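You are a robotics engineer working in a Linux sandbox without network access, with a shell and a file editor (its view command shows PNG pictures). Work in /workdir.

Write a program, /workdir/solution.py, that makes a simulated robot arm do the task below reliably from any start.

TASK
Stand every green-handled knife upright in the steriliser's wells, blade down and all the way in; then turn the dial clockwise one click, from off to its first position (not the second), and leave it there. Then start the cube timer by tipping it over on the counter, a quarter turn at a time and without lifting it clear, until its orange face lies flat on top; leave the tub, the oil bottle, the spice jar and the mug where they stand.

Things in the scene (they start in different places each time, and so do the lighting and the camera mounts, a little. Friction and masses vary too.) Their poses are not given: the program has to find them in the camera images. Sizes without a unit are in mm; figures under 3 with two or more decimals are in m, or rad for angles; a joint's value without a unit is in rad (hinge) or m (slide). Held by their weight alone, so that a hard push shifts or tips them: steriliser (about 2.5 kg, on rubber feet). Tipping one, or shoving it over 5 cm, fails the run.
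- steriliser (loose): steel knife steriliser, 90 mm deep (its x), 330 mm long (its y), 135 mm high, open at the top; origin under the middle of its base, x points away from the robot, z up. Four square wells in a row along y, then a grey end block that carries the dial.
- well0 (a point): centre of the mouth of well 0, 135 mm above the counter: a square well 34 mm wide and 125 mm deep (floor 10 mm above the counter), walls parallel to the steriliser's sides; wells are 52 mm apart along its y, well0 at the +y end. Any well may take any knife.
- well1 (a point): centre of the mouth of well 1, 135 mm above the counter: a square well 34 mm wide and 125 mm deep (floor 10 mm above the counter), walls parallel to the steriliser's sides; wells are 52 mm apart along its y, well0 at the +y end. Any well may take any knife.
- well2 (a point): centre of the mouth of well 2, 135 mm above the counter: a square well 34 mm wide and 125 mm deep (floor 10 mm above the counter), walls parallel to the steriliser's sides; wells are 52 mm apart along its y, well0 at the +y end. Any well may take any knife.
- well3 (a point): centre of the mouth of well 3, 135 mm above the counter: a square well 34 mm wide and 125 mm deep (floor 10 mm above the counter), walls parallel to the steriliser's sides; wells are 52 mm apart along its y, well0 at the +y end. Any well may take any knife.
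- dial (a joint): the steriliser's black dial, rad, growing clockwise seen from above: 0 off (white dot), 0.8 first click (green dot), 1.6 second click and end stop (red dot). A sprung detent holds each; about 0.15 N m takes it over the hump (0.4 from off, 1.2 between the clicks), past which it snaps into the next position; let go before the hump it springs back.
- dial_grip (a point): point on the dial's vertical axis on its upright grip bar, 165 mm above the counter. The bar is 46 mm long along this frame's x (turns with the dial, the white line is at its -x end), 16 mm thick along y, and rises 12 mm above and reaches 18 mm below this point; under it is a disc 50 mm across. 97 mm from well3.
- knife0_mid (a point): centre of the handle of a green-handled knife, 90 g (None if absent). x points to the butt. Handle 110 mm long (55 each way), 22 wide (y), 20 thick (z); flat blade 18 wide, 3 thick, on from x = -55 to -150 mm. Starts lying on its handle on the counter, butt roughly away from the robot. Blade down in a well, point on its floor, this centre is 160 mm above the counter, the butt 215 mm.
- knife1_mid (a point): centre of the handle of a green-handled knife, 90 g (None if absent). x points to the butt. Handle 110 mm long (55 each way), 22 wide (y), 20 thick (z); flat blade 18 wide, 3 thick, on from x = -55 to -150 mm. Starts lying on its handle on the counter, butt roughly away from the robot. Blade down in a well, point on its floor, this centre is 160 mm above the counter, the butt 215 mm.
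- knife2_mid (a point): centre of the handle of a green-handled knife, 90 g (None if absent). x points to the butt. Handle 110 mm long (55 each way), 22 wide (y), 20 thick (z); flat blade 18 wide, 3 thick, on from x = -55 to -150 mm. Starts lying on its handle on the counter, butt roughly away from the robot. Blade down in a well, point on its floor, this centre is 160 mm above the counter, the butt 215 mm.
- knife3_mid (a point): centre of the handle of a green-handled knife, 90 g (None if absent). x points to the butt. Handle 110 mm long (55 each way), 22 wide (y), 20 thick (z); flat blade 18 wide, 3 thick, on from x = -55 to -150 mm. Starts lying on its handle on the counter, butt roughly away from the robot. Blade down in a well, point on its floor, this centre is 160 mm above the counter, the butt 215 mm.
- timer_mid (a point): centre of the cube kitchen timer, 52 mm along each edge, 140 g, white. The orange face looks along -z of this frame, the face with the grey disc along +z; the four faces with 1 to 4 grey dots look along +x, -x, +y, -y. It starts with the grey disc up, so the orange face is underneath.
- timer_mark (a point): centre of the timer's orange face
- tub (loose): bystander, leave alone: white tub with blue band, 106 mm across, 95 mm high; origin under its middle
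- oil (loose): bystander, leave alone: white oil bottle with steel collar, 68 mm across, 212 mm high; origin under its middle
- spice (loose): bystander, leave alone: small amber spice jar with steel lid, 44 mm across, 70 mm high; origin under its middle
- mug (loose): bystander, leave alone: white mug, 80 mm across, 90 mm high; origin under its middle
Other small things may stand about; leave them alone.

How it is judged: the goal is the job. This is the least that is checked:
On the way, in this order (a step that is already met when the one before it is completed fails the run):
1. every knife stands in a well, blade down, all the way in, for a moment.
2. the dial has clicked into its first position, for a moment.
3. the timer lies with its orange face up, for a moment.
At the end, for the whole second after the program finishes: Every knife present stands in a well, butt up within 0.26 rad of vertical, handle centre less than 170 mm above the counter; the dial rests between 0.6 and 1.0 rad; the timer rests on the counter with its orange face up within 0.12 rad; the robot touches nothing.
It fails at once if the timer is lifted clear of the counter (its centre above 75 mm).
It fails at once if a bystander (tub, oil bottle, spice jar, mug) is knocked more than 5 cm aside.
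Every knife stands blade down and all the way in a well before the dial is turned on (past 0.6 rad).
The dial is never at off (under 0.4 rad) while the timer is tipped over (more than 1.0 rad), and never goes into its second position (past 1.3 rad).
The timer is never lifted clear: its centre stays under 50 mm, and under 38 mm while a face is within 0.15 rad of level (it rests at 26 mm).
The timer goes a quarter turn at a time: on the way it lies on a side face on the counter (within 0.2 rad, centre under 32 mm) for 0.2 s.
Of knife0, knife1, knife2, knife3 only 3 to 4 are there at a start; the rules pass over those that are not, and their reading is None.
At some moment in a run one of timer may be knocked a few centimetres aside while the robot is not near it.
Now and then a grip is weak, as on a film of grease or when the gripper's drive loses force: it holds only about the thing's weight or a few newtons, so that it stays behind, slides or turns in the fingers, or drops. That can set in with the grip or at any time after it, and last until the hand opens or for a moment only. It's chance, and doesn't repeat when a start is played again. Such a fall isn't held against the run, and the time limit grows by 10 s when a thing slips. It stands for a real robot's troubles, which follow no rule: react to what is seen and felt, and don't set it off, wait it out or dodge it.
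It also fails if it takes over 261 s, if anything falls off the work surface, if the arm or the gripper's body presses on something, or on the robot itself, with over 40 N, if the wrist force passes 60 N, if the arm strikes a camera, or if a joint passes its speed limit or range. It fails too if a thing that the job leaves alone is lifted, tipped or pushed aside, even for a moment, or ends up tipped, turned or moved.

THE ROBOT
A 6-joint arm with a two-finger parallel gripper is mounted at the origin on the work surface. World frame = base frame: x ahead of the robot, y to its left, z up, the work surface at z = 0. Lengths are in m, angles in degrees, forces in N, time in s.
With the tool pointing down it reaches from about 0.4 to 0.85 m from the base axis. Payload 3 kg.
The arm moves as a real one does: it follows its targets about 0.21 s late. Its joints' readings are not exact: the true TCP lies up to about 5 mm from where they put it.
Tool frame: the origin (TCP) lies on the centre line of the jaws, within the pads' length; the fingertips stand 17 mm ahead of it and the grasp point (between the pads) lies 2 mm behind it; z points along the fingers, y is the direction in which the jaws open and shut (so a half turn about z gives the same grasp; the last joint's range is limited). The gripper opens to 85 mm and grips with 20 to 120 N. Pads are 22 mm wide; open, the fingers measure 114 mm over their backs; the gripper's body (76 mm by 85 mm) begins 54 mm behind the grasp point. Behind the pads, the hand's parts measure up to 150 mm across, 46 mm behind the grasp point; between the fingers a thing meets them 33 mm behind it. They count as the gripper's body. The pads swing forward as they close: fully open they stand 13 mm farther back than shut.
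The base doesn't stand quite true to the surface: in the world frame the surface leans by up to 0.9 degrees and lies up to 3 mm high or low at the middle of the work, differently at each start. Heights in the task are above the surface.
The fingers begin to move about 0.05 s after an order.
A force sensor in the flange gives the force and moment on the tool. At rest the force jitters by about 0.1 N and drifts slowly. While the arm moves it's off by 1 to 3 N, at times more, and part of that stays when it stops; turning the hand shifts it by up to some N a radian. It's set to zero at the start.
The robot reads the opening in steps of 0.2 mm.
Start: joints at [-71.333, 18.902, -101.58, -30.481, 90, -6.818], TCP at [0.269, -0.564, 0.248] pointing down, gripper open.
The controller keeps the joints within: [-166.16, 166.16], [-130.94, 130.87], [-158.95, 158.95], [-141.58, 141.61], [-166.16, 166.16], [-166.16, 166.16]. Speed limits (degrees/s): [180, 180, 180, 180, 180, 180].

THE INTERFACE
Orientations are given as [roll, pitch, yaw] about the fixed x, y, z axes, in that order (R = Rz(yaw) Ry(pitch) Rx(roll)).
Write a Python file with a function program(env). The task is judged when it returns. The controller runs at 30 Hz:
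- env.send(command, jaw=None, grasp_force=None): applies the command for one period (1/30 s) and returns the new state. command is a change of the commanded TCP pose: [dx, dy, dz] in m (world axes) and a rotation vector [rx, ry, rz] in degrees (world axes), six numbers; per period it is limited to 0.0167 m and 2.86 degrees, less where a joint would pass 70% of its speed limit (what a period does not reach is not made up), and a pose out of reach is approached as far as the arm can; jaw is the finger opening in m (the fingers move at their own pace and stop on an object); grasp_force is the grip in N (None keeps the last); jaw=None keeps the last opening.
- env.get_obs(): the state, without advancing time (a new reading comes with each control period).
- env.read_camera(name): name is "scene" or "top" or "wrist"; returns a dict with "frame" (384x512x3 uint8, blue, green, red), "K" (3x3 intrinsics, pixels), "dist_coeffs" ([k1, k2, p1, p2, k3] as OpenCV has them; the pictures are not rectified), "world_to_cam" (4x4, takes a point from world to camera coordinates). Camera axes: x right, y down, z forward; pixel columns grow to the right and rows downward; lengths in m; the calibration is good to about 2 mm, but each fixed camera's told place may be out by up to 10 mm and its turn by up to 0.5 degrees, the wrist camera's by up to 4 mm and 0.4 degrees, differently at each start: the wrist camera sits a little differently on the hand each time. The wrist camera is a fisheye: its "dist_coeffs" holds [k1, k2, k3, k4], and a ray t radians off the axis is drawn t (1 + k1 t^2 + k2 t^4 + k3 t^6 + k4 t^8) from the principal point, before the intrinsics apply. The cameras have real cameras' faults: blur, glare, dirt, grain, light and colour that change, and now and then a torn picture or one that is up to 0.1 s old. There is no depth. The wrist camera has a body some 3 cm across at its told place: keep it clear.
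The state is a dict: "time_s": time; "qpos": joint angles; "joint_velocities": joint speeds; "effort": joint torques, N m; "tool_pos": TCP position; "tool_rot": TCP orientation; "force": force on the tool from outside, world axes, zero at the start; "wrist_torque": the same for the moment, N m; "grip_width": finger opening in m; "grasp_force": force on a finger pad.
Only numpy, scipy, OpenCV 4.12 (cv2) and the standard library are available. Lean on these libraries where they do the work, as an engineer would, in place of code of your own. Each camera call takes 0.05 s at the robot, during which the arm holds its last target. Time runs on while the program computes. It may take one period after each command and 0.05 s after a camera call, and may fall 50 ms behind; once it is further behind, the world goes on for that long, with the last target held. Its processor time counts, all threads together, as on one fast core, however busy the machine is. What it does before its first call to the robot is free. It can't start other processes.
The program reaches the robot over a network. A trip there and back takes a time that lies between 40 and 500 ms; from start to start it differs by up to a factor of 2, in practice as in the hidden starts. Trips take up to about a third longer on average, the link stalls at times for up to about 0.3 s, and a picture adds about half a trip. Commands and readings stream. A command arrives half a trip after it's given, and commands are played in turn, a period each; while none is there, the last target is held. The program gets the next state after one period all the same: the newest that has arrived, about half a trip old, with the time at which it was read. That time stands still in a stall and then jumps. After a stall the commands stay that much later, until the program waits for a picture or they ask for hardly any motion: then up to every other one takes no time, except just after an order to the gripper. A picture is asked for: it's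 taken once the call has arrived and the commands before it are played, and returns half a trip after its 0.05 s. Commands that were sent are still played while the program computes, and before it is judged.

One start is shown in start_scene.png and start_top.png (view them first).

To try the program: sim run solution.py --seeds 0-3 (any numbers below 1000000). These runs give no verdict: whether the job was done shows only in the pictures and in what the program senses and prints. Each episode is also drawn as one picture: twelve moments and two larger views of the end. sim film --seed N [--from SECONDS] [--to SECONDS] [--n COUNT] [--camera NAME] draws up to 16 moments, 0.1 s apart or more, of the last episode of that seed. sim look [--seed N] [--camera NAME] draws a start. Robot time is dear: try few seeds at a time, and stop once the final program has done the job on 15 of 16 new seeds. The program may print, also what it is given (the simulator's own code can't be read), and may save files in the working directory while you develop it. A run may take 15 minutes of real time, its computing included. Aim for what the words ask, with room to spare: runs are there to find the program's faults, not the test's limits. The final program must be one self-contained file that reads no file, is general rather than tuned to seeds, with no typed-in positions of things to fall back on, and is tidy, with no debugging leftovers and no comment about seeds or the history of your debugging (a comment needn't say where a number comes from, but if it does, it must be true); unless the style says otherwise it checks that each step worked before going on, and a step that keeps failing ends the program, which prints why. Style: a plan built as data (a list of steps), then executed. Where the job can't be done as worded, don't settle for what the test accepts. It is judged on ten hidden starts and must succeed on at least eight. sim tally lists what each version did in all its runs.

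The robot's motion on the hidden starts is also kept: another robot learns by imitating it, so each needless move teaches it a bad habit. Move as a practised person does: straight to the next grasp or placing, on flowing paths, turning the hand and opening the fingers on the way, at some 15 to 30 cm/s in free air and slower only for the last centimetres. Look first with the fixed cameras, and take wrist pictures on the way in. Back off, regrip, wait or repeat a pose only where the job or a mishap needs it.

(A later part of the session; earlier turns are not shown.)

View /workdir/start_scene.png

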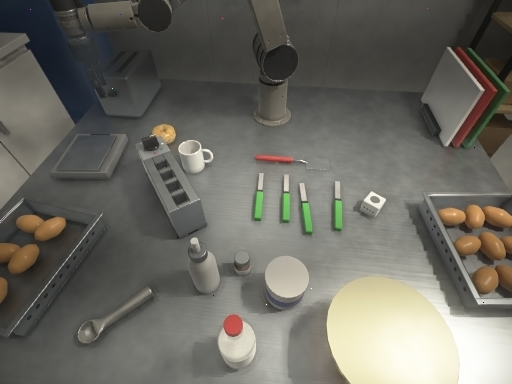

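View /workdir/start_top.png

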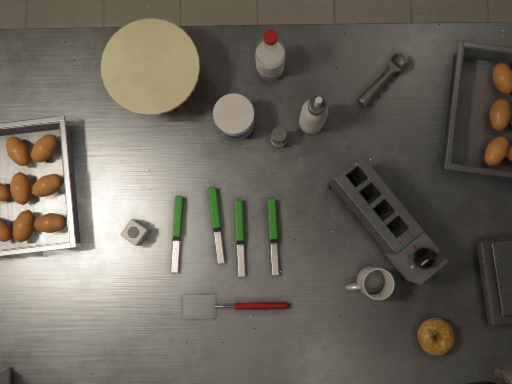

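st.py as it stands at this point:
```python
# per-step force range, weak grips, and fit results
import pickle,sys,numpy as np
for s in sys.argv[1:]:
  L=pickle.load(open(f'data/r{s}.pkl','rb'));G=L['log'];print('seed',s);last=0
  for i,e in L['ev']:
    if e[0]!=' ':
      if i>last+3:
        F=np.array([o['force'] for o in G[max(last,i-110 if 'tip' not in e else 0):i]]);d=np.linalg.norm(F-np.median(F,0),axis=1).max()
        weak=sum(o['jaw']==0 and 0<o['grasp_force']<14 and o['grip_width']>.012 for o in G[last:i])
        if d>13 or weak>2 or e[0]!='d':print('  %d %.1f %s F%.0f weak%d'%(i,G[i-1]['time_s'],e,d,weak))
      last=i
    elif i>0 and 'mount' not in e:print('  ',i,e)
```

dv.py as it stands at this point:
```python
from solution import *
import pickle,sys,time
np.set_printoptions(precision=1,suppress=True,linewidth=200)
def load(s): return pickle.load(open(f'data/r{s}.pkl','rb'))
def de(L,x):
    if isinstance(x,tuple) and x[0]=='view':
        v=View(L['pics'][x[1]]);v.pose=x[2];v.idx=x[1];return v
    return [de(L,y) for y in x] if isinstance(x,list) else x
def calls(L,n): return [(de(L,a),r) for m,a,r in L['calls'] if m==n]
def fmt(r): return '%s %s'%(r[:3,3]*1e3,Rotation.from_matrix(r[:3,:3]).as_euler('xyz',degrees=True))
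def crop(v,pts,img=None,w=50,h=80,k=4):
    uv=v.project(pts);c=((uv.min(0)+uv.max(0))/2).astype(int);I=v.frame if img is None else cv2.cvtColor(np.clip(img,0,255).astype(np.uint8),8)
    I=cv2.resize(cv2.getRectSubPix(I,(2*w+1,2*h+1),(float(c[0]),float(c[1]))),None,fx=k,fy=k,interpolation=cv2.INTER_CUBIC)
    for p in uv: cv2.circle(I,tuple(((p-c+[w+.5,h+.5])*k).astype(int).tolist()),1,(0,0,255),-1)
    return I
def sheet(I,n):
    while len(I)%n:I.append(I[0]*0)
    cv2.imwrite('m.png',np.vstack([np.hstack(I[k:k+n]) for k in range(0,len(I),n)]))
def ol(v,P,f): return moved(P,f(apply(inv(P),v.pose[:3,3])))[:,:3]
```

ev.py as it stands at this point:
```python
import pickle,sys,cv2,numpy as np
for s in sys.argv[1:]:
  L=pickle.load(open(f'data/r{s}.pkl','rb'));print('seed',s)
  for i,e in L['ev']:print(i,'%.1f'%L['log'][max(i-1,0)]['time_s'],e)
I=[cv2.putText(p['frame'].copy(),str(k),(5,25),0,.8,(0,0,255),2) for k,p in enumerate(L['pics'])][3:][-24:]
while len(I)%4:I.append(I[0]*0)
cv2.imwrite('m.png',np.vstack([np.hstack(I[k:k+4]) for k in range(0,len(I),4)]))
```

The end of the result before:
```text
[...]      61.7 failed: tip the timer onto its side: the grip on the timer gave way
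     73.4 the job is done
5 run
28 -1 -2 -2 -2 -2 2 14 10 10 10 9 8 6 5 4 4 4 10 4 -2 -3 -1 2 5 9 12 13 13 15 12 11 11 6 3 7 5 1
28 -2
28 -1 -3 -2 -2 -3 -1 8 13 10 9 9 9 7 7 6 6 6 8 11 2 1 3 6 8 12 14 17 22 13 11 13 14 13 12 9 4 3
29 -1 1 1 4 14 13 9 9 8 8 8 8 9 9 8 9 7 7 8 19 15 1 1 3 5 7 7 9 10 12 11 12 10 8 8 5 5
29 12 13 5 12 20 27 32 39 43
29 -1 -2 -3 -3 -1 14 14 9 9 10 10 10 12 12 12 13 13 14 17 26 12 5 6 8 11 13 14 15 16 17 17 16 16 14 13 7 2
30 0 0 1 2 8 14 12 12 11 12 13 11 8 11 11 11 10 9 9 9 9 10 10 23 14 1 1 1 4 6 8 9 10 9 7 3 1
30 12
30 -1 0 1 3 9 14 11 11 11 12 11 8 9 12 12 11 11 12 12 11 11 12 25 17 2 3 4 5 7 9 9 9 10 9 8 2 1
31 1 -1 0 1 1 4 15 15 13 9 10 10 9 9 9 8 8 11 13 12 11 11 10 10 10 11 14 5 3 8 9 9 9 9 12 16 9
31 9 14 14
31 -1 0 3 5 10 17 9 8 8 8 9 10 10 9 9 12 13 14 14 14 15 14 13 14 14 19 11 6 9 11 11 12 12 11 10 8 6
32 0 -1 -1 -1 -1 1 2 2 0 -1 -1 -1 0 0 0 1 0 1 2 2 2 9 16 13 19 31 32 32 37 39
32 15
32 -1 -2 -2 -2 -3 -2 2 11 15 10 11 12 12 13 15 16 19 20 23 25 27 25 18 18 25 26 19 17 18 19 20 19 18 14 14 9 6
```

```bash
cd /workdir && python3 st.py 32 | tail -22;python3 st.py 29 | grep -v "^   "; python3 - <<'E'
from dv import *
L=load(32);G=L['log'];i0=[i for i,e in L['ev'] if 'reach for' in e][0]
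for i in range(i0-20,i0+125,3):o=G[i];print(i,'%.2f'%o['time_s'],o['cmd'][:3,3]*1e3,o['tool_pos']*1e3,o['g'],o['wrist_torque']*10,'w%.1f g%.0f'%(o['grip_width']*1e3,o['grasp_force']))
print(fmt(G[i0+20]['cmd']))
E
sim film --seed 32 --from 49.9 --to 53.5 --n 12 --camera wrist
```

```text
   939    find_timer_near #15 [482.7 433.9  26. ] [ 0.   0.  23.4] 0.89
   1034    read_dial #16 45.00 3.84
   1145    find_timer_near #17 [485.  429.9  30.1] [ 0.   0.  20.4] 0.78
   1321    find_timer_near #18 [517.1 342.1  30. ] [ 0.   0.  19.6] 0.98
  1487 53.4 failed: tip the timer onto its side: the timer jams against the counter F40 weak1
   1551    find_timer_near #20 [540.6 279.8  30.8] [ 0.   0.  18.7] 0.61
   1551    find_timer_near #20 [540.6 279.8  30.8] [ 0.   0.  18.7] 0.85
   1551    find_timer_near #20 [615.4 271.6  31.3] [ 0.   0.  -0.2] 0.70
   1551    find_timer_near #20 [543.6 279.8  31.3] [0.  0.  9.8] 0.94
   1551    match_disc #20 0.35
   1551    match_disc #20 0.54
   1590    find_timer_near #21 [542.3 281.1  30.3] [ 0.   0.  18.9] 0.78
  1707 61.3 INJECT timer loose {'hold': 0, 'tc': 133, 't': 133, 'blind': False, 'len': 110} F18 weak2
  1718 61.7 failed: tip the timer onto its side: the grip on the timer gave way F18 weak0
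   1780    find_timer_near #23 [547.7 227.9  31. ] [ 0.  0. 66.] 0.61
   1780    find_timer_near #23 [546.9 265.8  30.5] [ 0.  0. 17.] 0.92
   1780    find_timer_near #23 [592.1 230.7  31.1] [ 0.   0.  30.7] 0.80
   1780    find_timer_near #23 [548.1 267.1  31.1] [ 0.  0. 15.] 0.94
   1780    match_disc #23 0.21
   1780    match_disc #23 0.30
   1819    find_timer_near #24 [546.8 267.   30.1] [ 0.   0.  18.6] 1.00
  2049 73.4 done: tip the timer orange face up F25 weak2
seed 29
  434 16.8 done: pick up knife 2 F14 weak1
  725 27.0 failed: stand knife 3 in a well: the knife slipped out of the fingers F9 weak12
  1132 41.4 failed: stand knife 4 in a well: the knife slipped out of the fingers F9 weak13
  1536 55.6 done: turn the dial one click F16 weak1
  2190 78.1 done: reach for the timer F13 weak0
  2331 82.8 done: tip the timer onto its side F17 weak2
  2456 87.3 INJECT timer loose {'hold': 0, 'tc': 151, 't': 151, 'blind': True, 'len': 25} F15 weak1
  2512 89.2 failed: tip the timer orange face up: the timer jams against the counter F45 weak0
  2849 101.0 done: tip the timer orange face up F22 weak2
1350 48.84 [507.7 368.5  54. ] [501.1 385.6  74.1] [-0.3  0.7  0.5] [ 4.3  1.6 -0.3] w85.0 g0
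1353 48.94 [509.8 362.7  47.4] [503.1 380.3  66.7] [0.5 0.5 0.8] [ 4.3  1.7 -0.3] w85.0 g0
1356 49.04 [511.8 357.1  40.9] [505.2 374.8  59.8] [0.3 1.2 1. ] [ 4.2  1.5 -0.3] w85.0 g0
1359 49.14 [513.4 352.6  35.8] [507.2 369.1  53.1] [-0.9  0.9  1.3] [ 4.4  1.5 -0.3] w85.0 g0
1362 49.24 [514.1 350.4  33.3] [509.3 363.5  46.6] [-1.4 -0.1  0.9] [ 4.5  1.6 -0.2] w85.0 g0
1365 49.34 [514.3 349.9  32.8] [511.1 358.3  40.9] [-0.3  0.5  1.2] [ 4.3  1.6 -0.2] w85.0 g0
1368 49.44 [514.3 349.9  32.7] [512.6 354.1  36.9] [-0.2  1.3  0. ] [ 4.4  1.6 -0.4] w85.0 g0
1371 49.54 [514.4 349.7  33. ] [513.5 351.7  34.8] [-0.3  0.9  0.2] [ 4.3  1.6 -0.3] w85.0 g0
1374 49.64 [514.7 348.9  33.9] [514.  350.6  33.9] [-0.3  0.9  0.2] [ 4.4  1.6 -0.3] w80.5 g0
1377 49.74 [514.9 348.2  34.8] [514.6 349.5  33.7] [-0.2  1.2  0.3] [ 4.4  1.5 -0.3] w72.0 g0
1380 49.84 [515.2 347.5  35.6] [514.3 348.2  32. ] [-1.1  0.7  0.2] [ 4.3  1.6 -0.3] w72.0 g0
1383 49.94 [515.2 347.4  35.6] [513.7 347.   30.6] [-0.9  0.1 -0.3] [ 4.3  1.7 -0.4] w72.0 g0
1386 50.04 [515.2 347.4  35.6] [514.4 346.9  32.6] [-0.4  0.4 -0.4] [ 4.1  1.4 -0.1] w69.3 g0
1389 50.14 [515.2 347.4  35.6] [514.9 346.8  34.2] [-0.1  0.  -0.2] [ 4.1  1.3 -0.3] w62.3 g0
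1392 50.24 [515.2 347.4  35.6] [515.  346.9  35.1] [-0.2  0.1  0.1] [ 4.2  1.5 -0.2] w55.3 g0
1395 50.34 [515.2 347.4  35.6] [515.1 347.1  35.6] [ 0.3  0.7 -0.7] [ 5.   1.2 -0. ] w51.9 g22
1398 50.44 [513.7 346.2  30.1] [515.  347.   35.7] [-0.1  0.4 -1.3] [ 6.   2.  -0.3] w51.9 g22
1401 50.54 [514.  346.2  30.2] [515.1 347.1  35.9] [-0.3  0.3 -1.4] [ 6.   2.2 -0.3] w51.8 g28
1404 50.64 [515.4 347.   34.4] [515.4 347.2  36.1] [-0.1  0.2 -1.3] [ 6.1  2.1 -0.3] w51.8 g28
1407 50.74 [515.6 346.4  34.7] [515.4 347.3  36. ] [-0.1  0.5 -0.3] [ 4.6  1.2 -0.1] w51.8 g29
1410 50.84 [515.9 345.4  35.5] [515.5 347.1  35.5] [-0.2  1.3  1.3] [ 3. -0.  0.] w51.8 g29
1413 50.94 [516.4 344.   36.7] [515.2 346.3  34.2] [-0.3  1.3  2.3] [ 2.8 -1.1  0.8] w51.8 g29
1416 51.04 [517.  342.3  38.1] [514.8 345.   32.8] [-0.2  0.9  1.6] [4.2 0.4 0.2] w51.8 g29
1419 51.14 [517.7 340.3  39.5] [515.  343.8  33.4] [-0.3  0.8 -0.7] [ 4.4  1.1 -0.1] w51.8 g29
1422 51.24 [518.5 338.1  40.8] [515.5 342.4  34.5] [-1.2  0.5 -0.8] [ 4.3  1.  -0.3] w51.8 g29
1425 51.34 [519.3 335.8  41.9] [516.1 340.6  35.8] [-0.5  1.4 -0.6] [ 3.9  0.8 -0.2] w51.8 g29
1428 51.44 [520.1 333.5  42.9] [516.9 338.6  37. ] [-0.3  1.  -0.5] [ 3.7  0.8 -0.1] w51.8 g29
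1431 51.54 [521.  331.1  43.7] [517.7 336.4  38.2] [-1.   1.3 -0. ] [ 3.1  0.7 -0.2] w51.8 g29
1434 51.64 [521.9 328.6  44.3] [518.5 334.2  39.3] [-0.6  0.8  0.1] [ 2.8  0.5 -0.2] w51.8 g30
1437 51.74 [522.8 326.1  44.8] [519.3 331.9  40.3] [-0.4  0.5  0.3] [ 2.6  0.4 -0. ] w51.8 g30
1440 51.84 [523.7 323.6  45.1] [520.2 329.6  41.1] [-0.5  1.   0.9] [ 2.2  0.2 -0.2] w51.8 g30
1443 51.94 [524.6 321.   45.2] [521.1 327.2  41.8] [-0.2  0.6  0.7] [ 2.   0.1 -0. ] w51.8 g30
1446 52.04 [525.5 318.4  45.2] [522.  324.7  42.3] [-1.6  1.8  1.1] [ 1.6 -0.  -0.1] w51.8 g30
1449 52.14 [526.3 315.8  44.6] [522.9 322.3  42.6] [-0.5  2.2  1.5] [ 1.6 -0.   0.1] w51.8 g30
1452 52.24 [525.7 312.7  40.1] [523.8 319.8  42.8] [-0.4  2.2  2. ] [ 1.4 -0.1  0.1] w51.8 g30
1455 52.34 [526.5 310.1  39.3] [524.7 317.3  42.6] [-0.9  1.4  2.1] [ 1.6 -0.6 -0. ] w51.8 g31
1458 52.44 [527.4 307.6  38.6] [526.1 315.1  43. ] [-3.5 -0.3 13.6] [-1.6  5.2 -0.2] w51.8 g32
1461 52.54 [527.9 305.1  37.6] [527.4 312.8  43.5] [-4.4 -0.2 16.1] [-0.4  6.1  0.4] w51.8 g32
1464 52.64 [527.5 302.3  35.5] [528.5 310.5  44. ] [-3.8 -0.2 12.6] [0.4 7.3 0.9] w51.8 g32
1467 52.74 [528.4 300.   34.5] [529.9 308.3  44.2] [-5.8 -2.  23.5] [ 2.2 13.3  2.4] w51.8 g33
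1470 52.84 [529.7 297.9  34.3] [531.2 306.2  44.2] [-6.5 -3.5 32.3] [ 5.9 17.3  3.7] w51.8 g34
1473 52.94 [533.8 296.4  35.9] [532.7 304.1  44.3] [-6.6 -2.  30.6] [ 9.4 17.6  4.1] w51.8 g33
1476 53.04 [534.6 294.2  35.1] [534.  301.9  44. ] [-7.2 -3.6 34.1] [12.7 22.3  6.3] w51.8 g34
1479 53.14 [535.  293.8  36.4] [534.9 299.6  43.7] [-5.6 -4.7 38.5] [18.4 20.   5.6] w51.8 g34
1482 53.24 [534.8 296.6  41.7] [535.5 297.   42.9] [ 1.3 -3.7 27.1] [-3.6 -3.3 -1.1] w52.3 g0
1485 53.34 [534.7 299.4  47. ] [533.6 294.   38.9] [-0.3 -0.2 -1. ] [-3.4 -1.6 -0.1] w66.0 g0
1488 53.44 [534.6 300.4  48.8] [533.2 293.3  38. ] [-0.   0.5 -0.7] [-3.9 -1.5  0.2] w79.5 g0
1491 53.54 [534.6 300.4  48.8] [533.3 293.5  39.2] [ 0.4  0.5 -0.9] [-3.1 -1.2  0.2] w85.0 g0
1494 53.64 [534.6 300.4  48.8] [535.  295.5  43.7] [ 0.1  1.  -0.7] [-2.6 -1.2 -0. ] w85.0 g0
[515.2 347.4  35.6] [180.  -45.  -70.4]
picture: /workdir/pics/part_4_32.png
```

View /workdir/pics/part_4_32.png

```bash
cd /workdir && python3 - <<'E'
from dv import *
for s in range(20,33):
  L=load(s);G=L['log'];last=0
  for i,e in L['ev']:
    if e[0] not in ' I':
      if 'tip the' in e:
        K=[o for o in G[last:i] if o['grasp_force']>5]
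        print(s,'z %.1f'%(K[0]['cmd'][2,3]*1e3),' '.join('%d'%o['grasp_force'] for o in K[::6]))
      last=i
  print('    moved',[round((inv(c)@r)[0,3]*1e3,1) for (v,c),r in calls(L,'place_along')], 'knife z',[round(r[0][2,3]*1e3-10,1) for a,r in calls(L,'fit_knife')],'ster',calls(L,'find_steriliser')[-1][1][0][2,3]*1e3)
E
python3 ev.py 29 | tail -32
```

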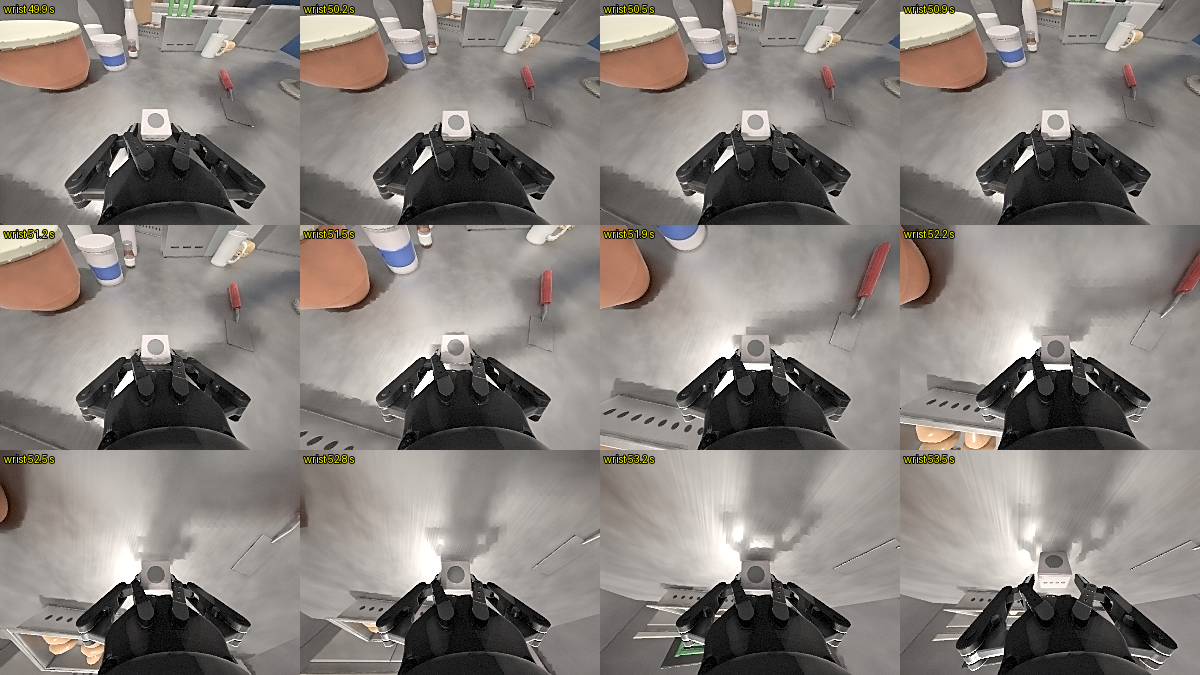

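```text
20 z 26.8 21 22 22 23 20 20 20 19 19 19 21 21 21 20 21 21 20 21 21
20 z 26.8 21 22 22 20 19 20 20 20 20 21 19 21 20 20 20 19 19 21 21
    moved [] knife z [np.float64(1.2), np.float64(-2.1), np.float64(-3.6), np.float64(-3.8)] ster 4.931998399758991
21 z 34.8 23 23 23 24 21 21 21 22 22 22 22 23 22 22 22 21 21 21 22
21 z 34.8 19 22 22 24 24 24 24 25 25 26 26 26 26 25 26 24 24 23 23
    moved [] knife z [np.float64(6.1), np.float64(5.0), np.float64(5.1), np.float64(4.6)] ster 5.576477858234247
22 z 30.2 22 22 22 20 20 20 20 20 21 22 22 23 23 24 23 23 23 22 22
22 z 30.2 22 22 22 22 21 22 22 23 23 23 21 22 22 22 22 22 22 21 21
    moved [] knife z [np.float64(-0.0), np.float64(-0.5), np.float64(-1.4), np.float64(-0.8)] ster 3.056415669365456
23 z 34.4 22 22 23 23 20 20 21 21 20 21 21 22 22 22 22 21 21 20 21
23 z 34.4 22 22 22 22 20 20 20 21 21 22 22 22 22 22 22 21 21 21 21
    moved [] knife z [np.float64(7.0), np.float64(5.3), np.float64(4.3)] ster 9.23381911179591
24 z 35.4 22 22 22 24 20 20 20 20 20 20 21 21 21 20 21 22 20 20 21
24 z 35.4 21 21 21 22 21 20 20 21 21 21 22 22 22 23 24 23 21 21 20
    moved [np.float64(2.0)] knife z [np.float64(2.2), np.float64(2.8), np.float64(3.9), np.float64(3.9)] ster 0.5280394016244688
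25 z 33.2 23 23 23 25 25 25 24 24 24 24 25 23 24 24 24 24 24 24 24
25 z 33.2 19 22 22 24 24 24 24 24 24 24 24 26 24 24 24 24 24 24 23
    moved [np.float64(-0.0)] knife z [np.float64(4.2), np.float64(2.9), np.float64(2.2), np.float64(2.4)] ster 6.077160075415767
26 z 32.3 22 22 23 22 22 21 20 20 20 21 21 22 22 22 22 23 22 23 22
26 z 32.3 22 22 23 22 21 20 20 20 20 21 21 22 22 22 22 22 22 21 21
    moved [np.float64(-6.5)] knife z [np.float64(2.0), np.float64(1.4), np.float64(3.2), np.float64(2.7), np.float64(2.4), np.float64(2.2)] ster 3.410018716213089
27 z 35.7 21 31 31 31 31 31 31 31 31 31 31 31 31 31 31 32 32 32 32
27 z 35.7 22 22 24 22 22 22 21 19 19 19 20 20 19 21 22 21 20 20 21
    moved [np.float64(5.5)] knife z [np.float64(3.7), np.float64(4.7), np.float64(5.0)] ster 4.83554895838719
28 z 33.3 22 22 22 21 20 20 20 20 21 21 22 22 23 23 23 20 21 22 21
28 z 33.3 21 21 21
28 z 33.9 22 22 22 20 20 20 20 20 20 21 22 22 23 24 22 22 20 21 21
    moved [np.float64(5.2)] knife z [np.float64(4.4), np.float64(3.3), np.float64(2.7)] ster 6.813862946561491
29 z 28.2 22 22 23 20 20 20 20 20 20 20 20 22 22 22 22 22 22 22 21
29 z 28.2 22 22 22 22 20 21 20 20 22 21 22
29 z 29.8 22 22 22 20 21 21 21 21 21 21 20 21 22 22 22 22 22 22 21
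    moved [np.float64(-0.3)] knife z [np.float64(4.1), np.float64(2.0), np.float64(-0.1), np.float64(-0.2), np.float64(-2.5), np.float64(-1.7)] ster 9.386480120422863
30 z 30.0 22 22 23 22 22 22 22 22 22 22 22 22 21 21 22 22 22 22 21
30 z 30.0 22 22 23 23 23
30 z 30.6 22 22 23 22 22 22 21 21 21 21 21 23 21 21 21 22 22 21 21
    moved [np.float64(-1.8)] knife z [np.float64(1.8), np.float64(-0.7), np.float64(0.2)] ster 5.123456316571411
31 z 31.5 9 22 22 24 21 20 20 19 20 19 19 20 20 19 21 20 20 21 21
31 z 31.5 21 22 23 25 20 20 20 20 21 19
31 z 31.9 21 22 24 22 23 23 22 21 19 19 19 19 19 20 21 20 20 20 20
    moved [np.float64(3.0)] knife z [np.float64(1.0), np.float64(-1.1), np.float64(3.4), np.float64(-0.1)] ster 1.4929484429061097
32 z 35.6 21 28 28 29 29 29 29 29 29 30 30 32 32 33 34
32 z 35.9 22 22 22 22 19 20 20 21
32 z 35.7 22 22 22 22 20 20 20 21 21 21 22 21 22 20 21 21 21 20 20
    moved [] knife z [np.float64(2.2), np.float64(6.5), np.float64(6.4)] ster 4.230200992028994
901 33.0    fit_held_knife #13 [-1.1 -0.  -0.2] [-0.  -0.2 -0. ] 1.00
974 35.9 done: stand knife 3 in a well
1057 38.7    fit_knife #15 [562.2 239.    7.5] [ 0. -0.  2.] 0.93
1114 40.8 done: pick up knife 4
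1132 41.4 failed: stand knife 4 in a well: the knife slipped out of the fingers
1173 42.7    fit_knife #16 [562.1 239.6   8.3] [-0.   0.   2.5] 0.94
1230 44.8 done: pick up knife 4
1318 47.7    fit_held_knife #17 [-1.3 -0.  -0.1] [-0.  -0.1  0. ] 1.00
1389 50.4 done: stand knife 4 in a well
1441 52.3    find_timer_near #20 [492.  426.7  26. ] [ 0.   0.  -4.1] 0.99
1536 55.6    read_dial #21 45.00 5.26
1536 55.6 done: turn the dial one click
1652 59.7    find_timer_near #22 [499.5 430.4  22.1] [ 0.   0.  83.1] 0.93
1895 67.9    find_timer_near #23 [594.9 416.6  21.5] [ 0.   0.  83.7] 0.94
2141 76.3    find_timer_near #24 [587.3 322.1  22.5] [ 0.   0.  84.1] 0.97
2190 78.1 done: reach for the timer
2331 82.8    match_disc #25 0.72
2331 82.8 done: tip the timer onto its side
2394 85.1    place_along #26 [582.  270.7  22.5] [  0.    0.  -95.9]
2394 85.1 done: swing the hand back
2456 87.3 INJECT timer loose {'hold': 0, 'tc': 151, 't': 151, 'blind': True, 'len': 25}
2512 89.2 failed: tip the timer orange face up: the timer jams against the counter
2579 91.4    find_timer_near #28 [557.8 219.9  25. ] [ 0.   0.  42.5] 0.60
2579 91.4    find_timer_near #28 [585.3 255.4  24.9] [ 0.   0.  81.2] 0.90
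2579 91.4    find_timer_near #28 [582.2 260.1  25.1] [ 0.   0.  78.5] 0.85
2579 91.4    find_timer_near #28 [582.1 260.1  25.1] [ 0.   0.  78.5] 1.00
2579 91.4    match_disc #28 0.17
2579 91.4    match_disc #28 0.22
2618 93.2    find_timer_near #29 [585.1 257.3  24.2] [ 0.   0.  82.9] 0.83
2668 95.0 done: reach for the timer
2849 101.0 done: tip the timer orange face up
2849 101.0 the job is done
```

```bash
cd /workdir && cp data/r32.pkl data/k32.pkl; cp data/r27.pkl data/k27.pkl; python3 - <<'E'
from dv import *
I=[]
for s in (24,25,26,27,28,29,30,31):
  L=load(s);G=L['log']
  (v,c),r=calls(L,'match_disc')[0]
  p,sh=fit_edges([(v,v.tone,lambda e:cube_outline(e,True))],lambda p:c@shift(*p),[.006]*3,(8,4,3,2))
  i=L['pics'][v.idx]['i'];o=G[i+1]
  print(s,'cube-pred',(inv(c)@p)[:3,3]*1e3,'in tool',Arm.rotation(o).T@(p[:3,3]-o['tool_pos'])*1e3,round(sh,2))
  I.append(crop(v,ol(v,p,lambda e:cube_outline(e,True)),w=100,h=80,k=2))
sheet(I,4)
for s in (27,32,28,30):
  L=load(s);G=L['log'];i0=[i for i,e in L['ev'] if 'reach for' in e][0]
  k=[i for i in range(i0,i0+80) if G[i]['grasp_force']>1][0]
  print(s)
  for i in range(k-2,k+12):o=G[i];print(i,'%.2f'%o['time_s'],o['tool_pos']*1e3,Arm.rotation(o).T@(o['force']-G[k-4]['force']),Arm.rotation(o).T@(o['wrist_torque']-G[k-4]['wrist_torque'])*100,'w%.1f g%.1f'%(o['grip_width']*1e3,o['grasp_force']))
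E
```

View /workdir/m.png

```text
24 cube-pred [-1.3  0.3  4.9] in tool [ 1.1 -1.   2.3] 0.59
25 cube-pred [-1.2 -0.1 -0.2] in tool [-1.5 -0.2  7.4] 0.84
26 cube-pred [ 1.9  0.6 -3.2] in tool [-1.9 -0.9 11. ] 0.78
27 cube-pred [-5.   0.4  8.3] in tool [ 0.  -0.9 -3.8] 0.92
28 cube-pred [-3.1  1.3  6.4] in tool [ 0.4 -1.3 -0.3] 0.74
29 cube-pred [-2.   1.2 -3.2] in tool [-3.8 -1.1  8.9] 0.94
30 cube-pred [-1.9  0.5  5.2] in tool [ 1.9 -0.7  2.8] 0.7
31 cube-pred [-2.9  0.7  1. ] in tool [-1.2 -0.9  5.5] 0.79
27
1317 47.33 [497.1 373.1  36.8] [-0.5 -0.6 -0.2] [ 1.1  0.3 -0.3] w55.9 g0.0
1318 47.36 [497.  373.   36.8] [ 0.1 -0.6 -0. ] [ 1.5  0.4 -0.1] w53.6 g0.0
1319 47.39 [497.1 373.   37. ] [-0.7 -0.4 -0.4] [  4.8 -14.1  -0.4] w52.1 g21.9
1320 47.42 [497.1 373.1  37. ] [-0.3 -0.3 -0.2] [-4.2  0.1  2.9] w52.1 g22.1
1321 47.46 [497.1 373.1  37. ] [ 0.3 -0.8 -1.4] [18.3 13.5  5.5] w52.1 g22.6
1322 47.49 [497.1 373.1  37. ] [ 0.1 -0.8 -0.9] [18.9 10.1  5.1] w52.1 g22.5
1323 47.52 [497. 373.  37.] [ 1.9 -1.7 -2.7] [37.2 45.4 11. ] w52.1 g22.9
1324 47.56 [496.8 372.8  36.7] [-1.5 -0.5  0.9] [  7.7 -13.    5.2] w51.8 g31.2
1325 47.59 [496.7 372.7  36.6] [ 0.9 -1.3 -2.1] [25.3 23.3  9.2] w51.8 g31.4
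1326 47.62 [496.7 372.7  36.6] [ 1.2 -1.1 -2.3] [25.3 19.9  7.1] w51.8 g31.4
1327 47.66 [496.7 372.7  36.6] [ 1.1 -1.1 -2.4] [26.  17.3  6.8] w51.8 g31.4
1328 47.69 [496.7 372.7  36.6] [ 0.8 -0.9 -2.8] [19.3 14.4  7.4] w51.8 g31.5
1329 47.73 [496.8 372.7  36.6] [ 1.2 -0.4 -2.9] [11.7 21.9  6. ] w51.8 g31.5
1330 47.76 [496.7 372.7  36.5] [ 1.2 -0.2 -2.7] [10.5 26.2  6.7] w51.8 g31.5
32
1392 50.24 [515.  346.9  35.1] [-0.1  0.4 -0. ] [-0.7 -0.4 -0.8] w55.3 g0.0
1393 50.27 [515.  347.   35.3] [-0.8 -1.1 -0. ] [23.3 -3.3  0.7] w52.9 g0.8
1394 50.31 [515.2 347.1  35.7] [-0.8 -0.5  1. ] [  2.  -20.8  -0.5] w51.9 g22.0
1395 50.34 [515.1 347.1  35.6] [-0.9  0.3  0.4] [ 4.8 -7.2  1.6] w51.9 g22.1
1396 50.38 [515.  347.   35.6] [-1.3 -0.1  0.8] [  3.8 -14.6   1.1] w51.9 g22.1
1397 50.41 [515.  347.   35.7] [-1.1  0.3  0.9] [  1.2 -16.3   0.8] w51.9 g22.1
1398 50.44 [515.  347.   35.7] [-1.2  0.1  1.1] [ -0.5 -19.4   0. ] w51.9 g22.0
1399 50.48 [515.  347.1  35.8] [-1.3  0.   0.8] [  1.9 -18.3   0. ] w51.8 g28.4
1400 50.51 [515.1 347.1  35.9] [-1.1  0.5  1.4] [  0.3 -20.1   0.1] w51.8 g28.4
1401 50.54 [515.1 347.1  35.9] [-1.4  0.2  1.1] [ -1.8 -20.5  -0.4] w51.8 g28.4
1402 50.58 [515.2 347.1  35.9] [-1.1  0.3  1.1] [ -1.5 -20.7   1.2] w51.8 g28.4
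1403 50.61 [515.2 347.2  36. ] [-1.3  0.1  1. ] [ -1.4 -21.6  -0.2] w51.8 g28.4
1404 50.64 [515.4 347.2  36.1] [-0.9 -0.   1.2] [ -1.  -20.9  -0.1] w51.8 g28.4
1405 50.67 [515.5 347.4  36.2] [-0.7  0.1  0.9] [ -1.9 -18.1   0.3] w51.8 g28.4
28
1200 42.95 [430.7 378.1  31.4] [ 1.2 -0.3  0.3] [-0.3 -0.4 -0.8] w57.6 g0.0
1201 42.98 [430.7 378.2  31.9] [ 1.4 -0.1  0.5] [-0.2 -1.9 -0.2] w55.3 g0.0
1202 43.02 [430.8 378.3  32.2] [ 0.8  2.4 -0.9] [-39.8  -0.5   1.6] w52.9 g1.2
1203 43.04 [430.9 378.4  32.6] [-0.4 -0.5  0.9] [  5.4 -22.1  -0.4] w52.1 g22.3
1204 43.08 [430.8 378.5  32.7] [-0.4 -0.2  1.5] [ -0.7 -27.5  -0.3] w52.1 g22.3
1205 43.12 [430.7 378.5  32.8] [0.1 0.1 1.8] [ -0.  -26.4  -0.7] w52.1 g22.3
1206 43.14 [430.7 378.5  32.9] [-0.5 -0.1  1.6] [ -1.  -25.8  -1.6] w52.1 g22.3
1207 43.17 [430.8 378.5  33. ] [-0.   0.   1.6] [  0.7 -26.6  -0.5] w52.1 g22.3
1208 43.21 [430.8 378.6  33.2] [0.1 0.1 1.8] [ -0.1 -25.6  -1.2] w52.1 g22.3
1209 43.24 [430.8 378.6  33.2] [-0.6  0.1  1.5] [  1.4 -25.9  -0. ] w52.1 g22.3
1210 43.28 [430.9 378.6  33.2] [-0.5 -0.1  1.5] [  1.2 -27.5  -0.4] w52.1 g22.2
1211 43.32 [430.9 378.6  33.2] [-0.6  0.3  1.1] [ -0.6 -26.4  -0.2] w52.1 g22.2
1212 43.34 [430.9 378.7  33.2] [-0.4  0.3  1.6] [  0.2 -26.7  -1. ] w52.1 g22.2
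1213 43.38 [431.  378.8  33.2] [-0.5  0.1  2. ] [  0.1 -26.5   0.4] w52.1 g22.2
30
1188 42.78 [462.  354.6  30.5] [ 0.5 -0.1 -0. ] [-0.2 -0.3  0. ] w55.9 g0.0
1189 42.82 [462.  354.5  30.5] [ 0.2  0.5 -0.4] [-3.3  2.2 -1. ] w53.6 g0.1
1190 42.85 [462.  354.5  30.7] [-0.8 -0.4  0.7] [  5.7 -11.5  -1. ] w51.8 g22.1
1191 42.88 [462.  354.5  30.7] [ 0.9 -0.1 -0.5] [12.3 26.9  3.2] w51.8 g22.3
1192 42.92 [462.  354.5  30.7] [ 0.2 -0.3 -0.1] [11.5 17.6  1.3] w51.8 g22.2
1193 42.96 [462.  354.4  30.7] [ 0.6 -0.2 -0.1] [11.6 20.7  2.4] w51.8 g22.2
1194 42.98 [461.9 354.4  30.7] [ 0.8 -0.5 -0.1] [12.1 23.9  2.8] w51.8 g22.2
1195 43.02 [461.9 354.4  30.7] [ 0.8 -0.7 -0.2] [14.1 25.   2.6] w51.8 g22.2
1196 43.06 [461.9 354.4  30.7] [ 1.1 -0.2 -1.3] [ 9.3 29.   3. ] w51.8 g22.3
1197 43.09 [461.9 354.4  30.7] [ 0.9  0.  -1.9] [ 5.5 30.2  3.5] w51.8 g22.4
1198 43.12 [461.9 354.4  30.7] [ 1.1  0.5 -2.6] [-0.3 32.5  2.6] w51.8 g22.4
1199 43.15 [461.9 354.4  30.7] [ 1.4  0.3 -3.4] [-3.1 38.   3. ] w51.8 g22.6
1200 43.18 [462.  354.4  30.7] [ 2.2  0.7 -4.4] [-2.  50.5  5.4] w51.8 g22.7
1201 43.23 [462.  354.4  30.6] [ 3.8  0.4 -7.6] [ 7.  77.8  7.6] w51.8 g23.1
```

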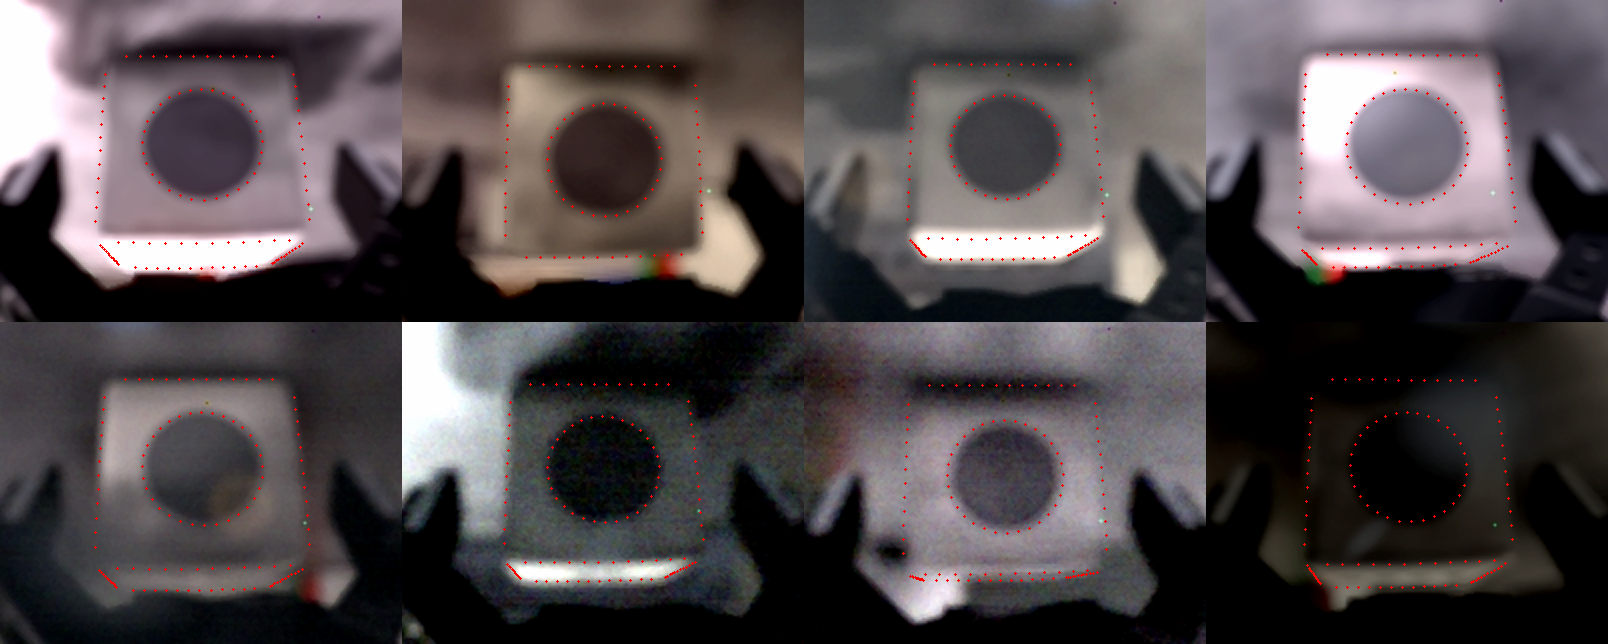

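```bash
cd /workdir && python3 - <<'E'
from dv import *
for s in range(12,33):
  L=load(s);G=L['log'];g=np.array([o['grasp_force'] for o in G])
  for i in range(1,len(g)-20):
    if g[i]>3 and g[max(0,i-8):i].max()<=3:
      w=g[i+2:i+12]
      if np.abs(np.diff(w)).max()>3.5:
        e=[e for k,e in L['ev'] if k>i+12 and e[0]!=' '][0]
        print(s,i,g[i:i+12].round().astype(int),g[i+12:i+100:10].round().astype(int),e[:60])
E
```

```text
12 1481 [23 23 23 23 23 32 32 32 32 32 32 32] [32 32 32 32 32 34 34 34 34] done: tip the timer onto its side
14 823 [21 21 21 21 21 21 20 16  5  4  3  3] [3 0 0 0 0 0 0 0 0] failed: stand knife 3 in a well: the knife slipped out of th
17 839 [16 21 21 21 21 21 21 21  7  5  5  4] [4 0 0 0 0 0 0 0 0] failed: stand knife 3 in a well: the knife slipped out of th
18 167 [20 20 20 20 20 20 20 20  9  4  3  3] [3 0 0 0 0 0 0 0 0] failed: stand knife 1 in a well: the knife slipped out of th
26 168 [15 22 22 22 22 21 21 17  5  2  2  2] [2 0 0 0 0 0 0 0 0] failed: stand knife 1 in a well: the knife slipped out of th
26 528 [15 22 22 22 22 22 21 21  7  4  4  4] [4 0 0 0 0 0 0 0 0] failed: stand knife 2 in a well: the knife slipped out of th
27 1319 [22 22 23 23 23 31 31 31 31 31 32 32] [32 31 31 31 32 32 32 32 33] done: tip the timer onto its side
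29 703 [20 21 21 21 21 20 20 16  9  8  8  8] [8 0 0 0 0 0 0 0 0] failed: stand knife 3 in a well: the knife slipped out of th
29 1111 [20 20 20 20 20 20 20  8  6  5  5  5] [5 0 0 0 0 0 0 0 0] failed: stand knife 4 in a well: the knife slipped out of th
31 432 [20 20 20 20 20 20 20 16  4  2  2  2] [2 0 0 0 0 0 0 0 0] failed: stand knife 2 in a well: the knife slipped out of th
32 1394 [22 22 22 22 22 28 28 28 28 28 28 28] [28 29 29 30 30 31 33 34  0] failed: tip the timer onto its side: the timer jams against
```

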